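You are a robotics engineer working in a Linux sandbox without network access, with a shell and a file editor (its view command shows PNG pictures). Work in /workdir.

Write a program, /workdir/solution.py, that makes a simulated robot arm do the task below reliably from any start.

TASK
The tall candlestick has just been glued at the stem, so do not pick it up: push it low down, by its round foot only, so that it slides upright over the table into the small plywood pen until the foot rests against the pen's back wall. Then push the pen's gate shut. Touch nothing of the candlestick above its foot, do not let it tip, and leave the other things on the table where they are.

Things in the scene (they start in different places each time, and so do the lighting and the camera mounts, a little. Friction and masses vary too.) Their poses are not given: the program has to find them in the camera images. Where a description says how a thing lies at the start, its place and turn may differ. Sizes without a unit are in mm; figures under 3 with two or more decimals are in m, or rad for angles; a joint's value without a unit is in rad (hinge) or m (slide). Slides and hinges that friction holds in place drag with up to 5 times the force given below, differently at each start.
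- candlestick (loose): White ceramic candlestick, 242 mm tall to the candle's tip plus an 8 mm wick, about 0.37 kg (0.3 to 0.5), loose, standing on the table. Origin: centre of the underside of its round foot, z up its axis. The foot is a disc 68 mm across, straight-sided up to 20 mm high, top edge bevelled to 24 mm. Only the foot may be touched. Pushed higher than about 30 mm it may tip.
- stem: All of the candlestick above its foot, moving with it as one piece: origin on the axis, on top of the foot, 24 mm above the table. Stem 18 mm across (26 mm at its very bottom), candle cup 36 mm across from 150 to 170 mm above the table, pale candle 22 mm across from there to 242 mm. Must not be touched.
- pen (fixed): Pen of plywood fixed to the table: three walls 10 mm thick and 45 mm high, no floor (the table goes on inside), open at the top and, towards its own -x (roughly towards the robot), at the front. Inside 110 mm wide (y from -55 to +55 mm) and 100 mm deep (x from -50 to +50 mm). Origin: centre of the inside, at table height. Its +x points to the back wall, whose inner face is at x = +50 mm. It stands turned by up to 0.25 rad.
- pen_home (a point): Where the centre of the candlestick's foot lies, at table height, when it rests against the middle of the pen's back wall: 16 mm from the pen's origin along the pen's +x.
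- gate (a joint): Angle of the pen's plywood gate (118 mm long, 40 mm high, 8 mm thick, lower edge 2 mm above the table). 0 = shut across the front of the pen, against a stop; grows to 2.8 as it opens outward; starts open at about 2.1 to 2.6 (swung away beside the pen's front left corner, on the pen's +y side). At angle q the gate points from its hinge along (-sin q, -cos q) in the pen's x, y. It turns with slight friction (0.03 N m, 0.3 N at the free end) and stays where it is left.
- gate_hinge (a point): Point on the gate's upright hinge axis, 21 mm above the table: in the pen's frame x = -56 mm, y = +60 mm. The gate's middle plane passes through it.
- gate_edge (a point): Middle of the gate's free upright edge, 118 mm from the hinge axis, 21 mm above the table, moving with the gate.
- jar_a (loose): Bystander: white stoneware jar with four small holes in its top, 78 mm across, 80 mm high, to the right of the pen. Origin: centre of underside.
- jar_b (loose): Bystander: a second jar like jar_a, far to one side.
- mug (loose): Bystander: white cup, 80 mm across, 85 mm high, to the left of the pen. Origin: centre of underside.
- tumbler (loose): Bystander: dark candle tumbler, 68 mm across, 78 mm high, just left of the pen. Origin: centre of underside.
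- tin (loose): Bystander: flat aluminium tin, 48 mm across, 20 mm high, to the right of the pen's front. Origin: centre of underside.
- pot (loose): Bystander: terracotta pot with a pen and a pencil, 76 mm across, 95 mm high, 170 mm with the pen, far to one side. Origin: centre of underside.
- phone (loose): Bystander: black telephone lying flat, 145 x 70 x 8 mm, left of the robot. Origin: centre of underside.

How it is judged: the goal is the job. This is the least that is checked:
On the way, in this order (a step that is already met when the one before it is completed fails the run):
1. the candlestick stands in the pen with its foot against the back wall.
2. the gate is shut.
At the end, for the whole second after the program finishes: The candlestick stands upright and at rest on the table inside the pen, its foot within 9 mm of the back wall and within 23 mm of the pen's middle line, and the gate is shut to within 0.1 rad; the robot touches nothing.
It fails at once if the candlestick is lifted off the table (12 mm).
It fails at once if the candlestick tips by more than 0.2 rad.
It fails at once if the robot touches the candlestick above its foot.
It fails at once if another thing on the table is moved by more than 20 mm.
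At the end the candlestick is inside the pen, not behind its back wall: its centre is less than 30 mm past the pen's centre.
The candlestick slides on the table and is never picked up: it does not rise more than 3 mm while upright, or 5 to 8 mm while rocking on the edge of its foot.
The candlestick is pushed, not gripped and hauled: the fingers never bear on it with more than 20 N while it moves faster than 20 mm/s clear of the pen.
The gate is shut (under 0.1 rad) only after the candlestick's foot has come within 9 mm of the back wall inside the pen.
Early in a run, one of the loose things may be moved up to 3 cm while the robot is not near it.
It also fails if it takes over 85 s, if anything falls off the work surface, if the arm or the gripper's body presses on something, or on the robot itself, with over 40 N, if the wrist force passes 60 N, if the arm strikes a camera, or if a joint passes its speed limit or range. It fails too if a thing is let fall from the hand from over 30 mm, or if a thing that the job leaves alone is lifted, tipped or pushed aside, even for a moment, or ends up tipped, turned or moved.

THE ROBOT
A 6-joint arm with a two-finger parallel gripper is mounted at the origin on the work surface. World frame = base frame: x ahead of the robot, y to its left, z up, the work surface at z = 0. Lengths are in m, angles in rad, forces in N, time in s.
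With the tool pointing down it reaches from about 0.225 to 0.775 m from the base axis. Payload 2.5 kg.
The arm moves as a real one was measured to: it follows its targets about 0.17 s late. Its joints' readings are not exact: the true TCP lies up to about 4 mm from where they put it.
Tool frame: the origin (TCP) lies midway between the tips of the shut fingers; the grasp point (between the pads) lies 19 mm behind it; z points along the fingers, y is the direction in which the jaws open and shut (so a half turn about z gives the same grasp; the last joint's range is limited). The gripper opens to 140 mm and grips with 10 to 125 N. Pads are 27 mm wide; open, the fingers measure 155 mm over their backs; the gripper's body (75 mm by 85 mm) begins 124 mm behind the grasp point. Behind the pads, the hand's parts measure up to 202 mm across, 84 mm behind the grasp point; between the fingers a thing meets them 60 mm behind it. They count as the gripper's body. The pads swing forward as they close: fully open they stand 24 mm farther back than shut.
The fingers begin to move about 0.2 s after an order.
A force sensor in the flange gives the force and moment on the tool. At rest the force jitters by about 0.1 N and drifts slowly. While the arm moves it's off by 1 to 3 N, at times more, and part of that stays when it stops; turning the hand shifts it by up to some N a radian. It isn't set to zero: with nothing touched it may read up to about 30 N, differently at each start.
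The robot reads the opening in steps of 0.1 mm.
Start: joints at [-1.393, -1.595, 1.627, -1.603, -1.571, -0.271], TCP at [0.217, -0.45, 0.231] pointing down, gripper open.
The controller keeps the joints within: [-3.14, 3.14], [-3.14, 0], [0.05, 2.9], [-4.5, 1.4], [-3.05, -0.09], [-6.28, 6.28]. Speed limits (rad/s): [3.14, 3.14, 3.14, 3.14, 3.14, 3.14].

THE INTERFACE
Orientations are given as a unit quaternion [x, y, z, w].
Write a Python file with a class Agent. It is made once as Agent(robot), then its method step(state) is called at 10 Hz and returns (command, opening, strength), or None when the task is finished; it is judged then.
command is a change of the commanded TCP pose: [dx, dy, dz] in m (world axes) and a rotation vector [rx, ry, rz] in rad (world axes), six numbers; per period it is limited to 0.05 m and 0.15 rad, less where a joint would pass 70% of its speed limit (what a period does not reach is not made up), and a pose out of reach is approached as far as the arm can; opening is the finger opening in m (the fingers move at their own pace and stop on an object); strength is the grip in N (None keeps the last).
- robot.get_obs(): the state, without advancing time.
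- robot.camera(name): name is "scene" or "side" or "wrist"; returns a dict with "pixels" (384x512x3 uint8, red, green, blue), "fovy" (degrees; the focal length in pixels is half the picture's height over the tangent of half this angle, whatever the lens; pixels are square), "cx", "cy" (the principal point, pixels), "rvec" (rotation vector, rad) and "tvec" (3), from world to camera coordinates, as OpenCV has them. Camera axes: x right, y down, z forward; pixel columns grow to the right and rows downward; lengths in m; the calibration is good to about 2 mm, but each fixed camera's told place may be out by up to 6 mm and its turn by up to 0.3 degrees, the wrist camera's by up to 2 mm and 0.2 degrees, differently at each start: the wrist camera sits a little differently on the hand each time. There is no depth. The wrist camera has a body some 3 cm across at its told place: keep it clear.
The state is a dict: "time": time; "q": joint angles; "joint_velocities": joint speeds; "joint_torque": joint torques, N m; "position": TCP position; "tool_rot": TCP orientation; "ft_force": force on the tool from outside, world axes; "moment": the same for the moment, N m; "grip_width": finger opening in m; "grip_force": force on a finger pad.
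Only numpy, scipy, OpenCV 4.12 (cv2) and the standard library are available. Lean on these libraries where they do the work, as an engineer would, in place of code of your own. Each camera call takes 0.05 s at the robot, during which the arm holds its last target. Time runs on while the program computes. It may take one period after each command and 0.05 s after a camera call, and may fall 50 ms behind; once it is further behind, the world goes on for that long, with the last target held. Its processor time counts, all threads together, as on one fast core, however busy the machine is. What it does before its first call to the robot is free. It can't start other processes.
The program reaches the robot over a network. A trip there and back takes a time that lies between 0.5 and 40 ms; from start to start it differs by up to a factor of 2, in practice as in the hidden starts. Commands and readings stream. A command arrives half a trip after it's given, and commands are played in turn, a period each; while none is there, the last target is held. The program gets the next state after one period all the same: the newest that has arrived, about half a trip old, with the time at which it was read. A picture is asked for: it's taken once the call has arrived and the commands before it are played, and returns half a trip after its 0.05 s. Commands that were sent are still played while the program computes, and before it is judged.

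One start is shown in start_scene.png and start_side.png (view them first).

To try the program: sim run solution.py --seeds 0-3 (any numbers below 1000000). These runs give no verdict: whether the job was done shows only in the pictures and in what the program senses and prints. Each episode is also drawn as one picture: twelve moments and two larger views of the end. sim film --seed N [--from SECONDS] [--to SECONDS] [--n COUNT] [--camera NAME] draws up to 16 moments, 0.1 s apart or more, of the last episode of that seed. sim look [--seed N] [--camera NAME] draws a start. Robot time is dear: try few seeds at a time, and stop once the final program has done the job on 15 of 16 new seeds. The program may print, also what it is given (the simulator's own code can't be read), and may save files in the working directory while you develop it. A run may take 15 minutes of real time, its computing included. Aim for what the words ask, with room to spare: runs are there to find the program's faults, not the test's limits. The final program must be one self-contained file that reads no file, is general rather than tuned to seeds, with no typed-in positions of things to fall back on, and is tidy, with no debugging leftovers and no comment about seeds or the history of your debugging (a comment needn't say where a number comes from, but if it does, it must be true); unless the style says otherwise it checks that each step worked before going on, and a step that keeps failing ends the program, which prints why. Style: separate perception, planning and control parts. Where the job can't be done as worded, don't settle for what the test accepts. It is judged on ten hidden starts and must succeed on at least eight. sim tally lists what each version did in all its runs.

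```bash
cd /workdir; ls -la; sim --help; nproc; python3 -V
```

View /workdir/start_scene.png

View /workdir/start_side.png

```text
total 516
drwxr-xr-x  3 agent agent   4096 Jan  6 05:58 .
drwxr-xr-x 23 root  root    4096 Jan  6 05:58 ..
drwxr-xr-x  2 agent agent   4096 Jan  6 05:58 pics
-rw-r--r--  1 agent agent 253076 Jan  1  1970 start_scene.png
-rw-r--r--  1 agent agent 259254 Jan  1  1970 start_side.png
usage: sim [-h] {run,look,film,tally} ...

positional arguments:
  {run,look,film,tally}

options:
  -h, --help            show this help message and exit
4
Python 3.13.15
```

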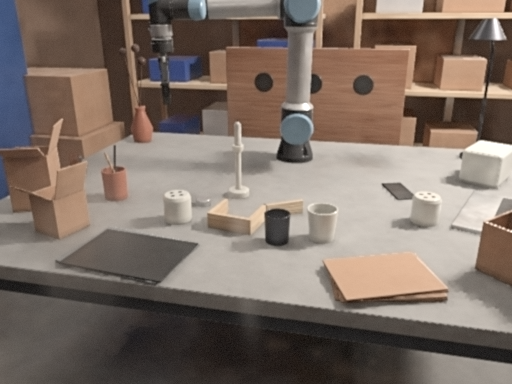

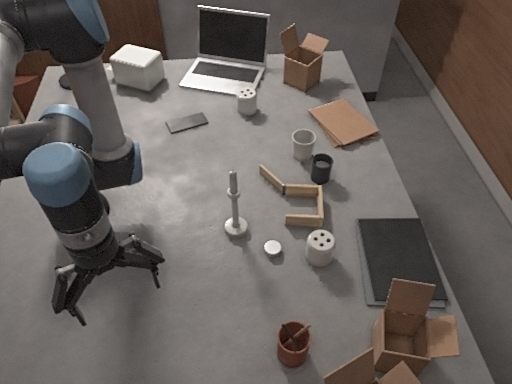

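```bash
cd /workdir; for c in run look film tally; do sim $c --help; done; ls pics; for s in 0 1 2 3; do sim look --seed $s; done; sim look --seed 0 --camera wrist; ls pics; python3 -c "import matplotlib"; pip list 2>/dev/null
```

```text
usage: sim run [-h] [--seeds SEEDS] [--film] program

positional arguments:
  program

options:
  -h, --help     show this help message and exit
  --seeds SEEDS
  --film
usage: sim look [-h] [--seed SEED] [--camera CAMERA]

options:
  -h, --help       show this help message and exit
  --seed SEED
  --camera CAMERA
usage: sim film [-h] [--seed SEED] [--from START] [--to STOP] [--n N]
                [--camera CAMERA]

options:
  -h, --help       show this help message and exit
  --seed SEED
  --from START
  --to STOP
  --n N
  --camera CAMERA
usage: sim tally [-h] [program]

positional arguments:
  program

options:
  -h, --help  show this help message and exit
picture: /workdir/pics/look_1.png
picture: /workdir/pics/look_2.png
picture: /workdir/pics/look_3.png
picture: /workdir/pics/look_4.png
picture: /workdir/pics/look_5.png
look_1.png
look_2.png
look_3.png
look_4.png
look_5.png
Traceback (most recent call last):
  File "<string>", line 1, in <module>
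    import matplotlib
ModuleNotFoundError: No module named 'matplotlib'
```

View /workdir/pics/look_1.png

View /workdir/pics/look_2.png

View /workdir/pics/look_3.png

View /workdir/pics/look_5.png

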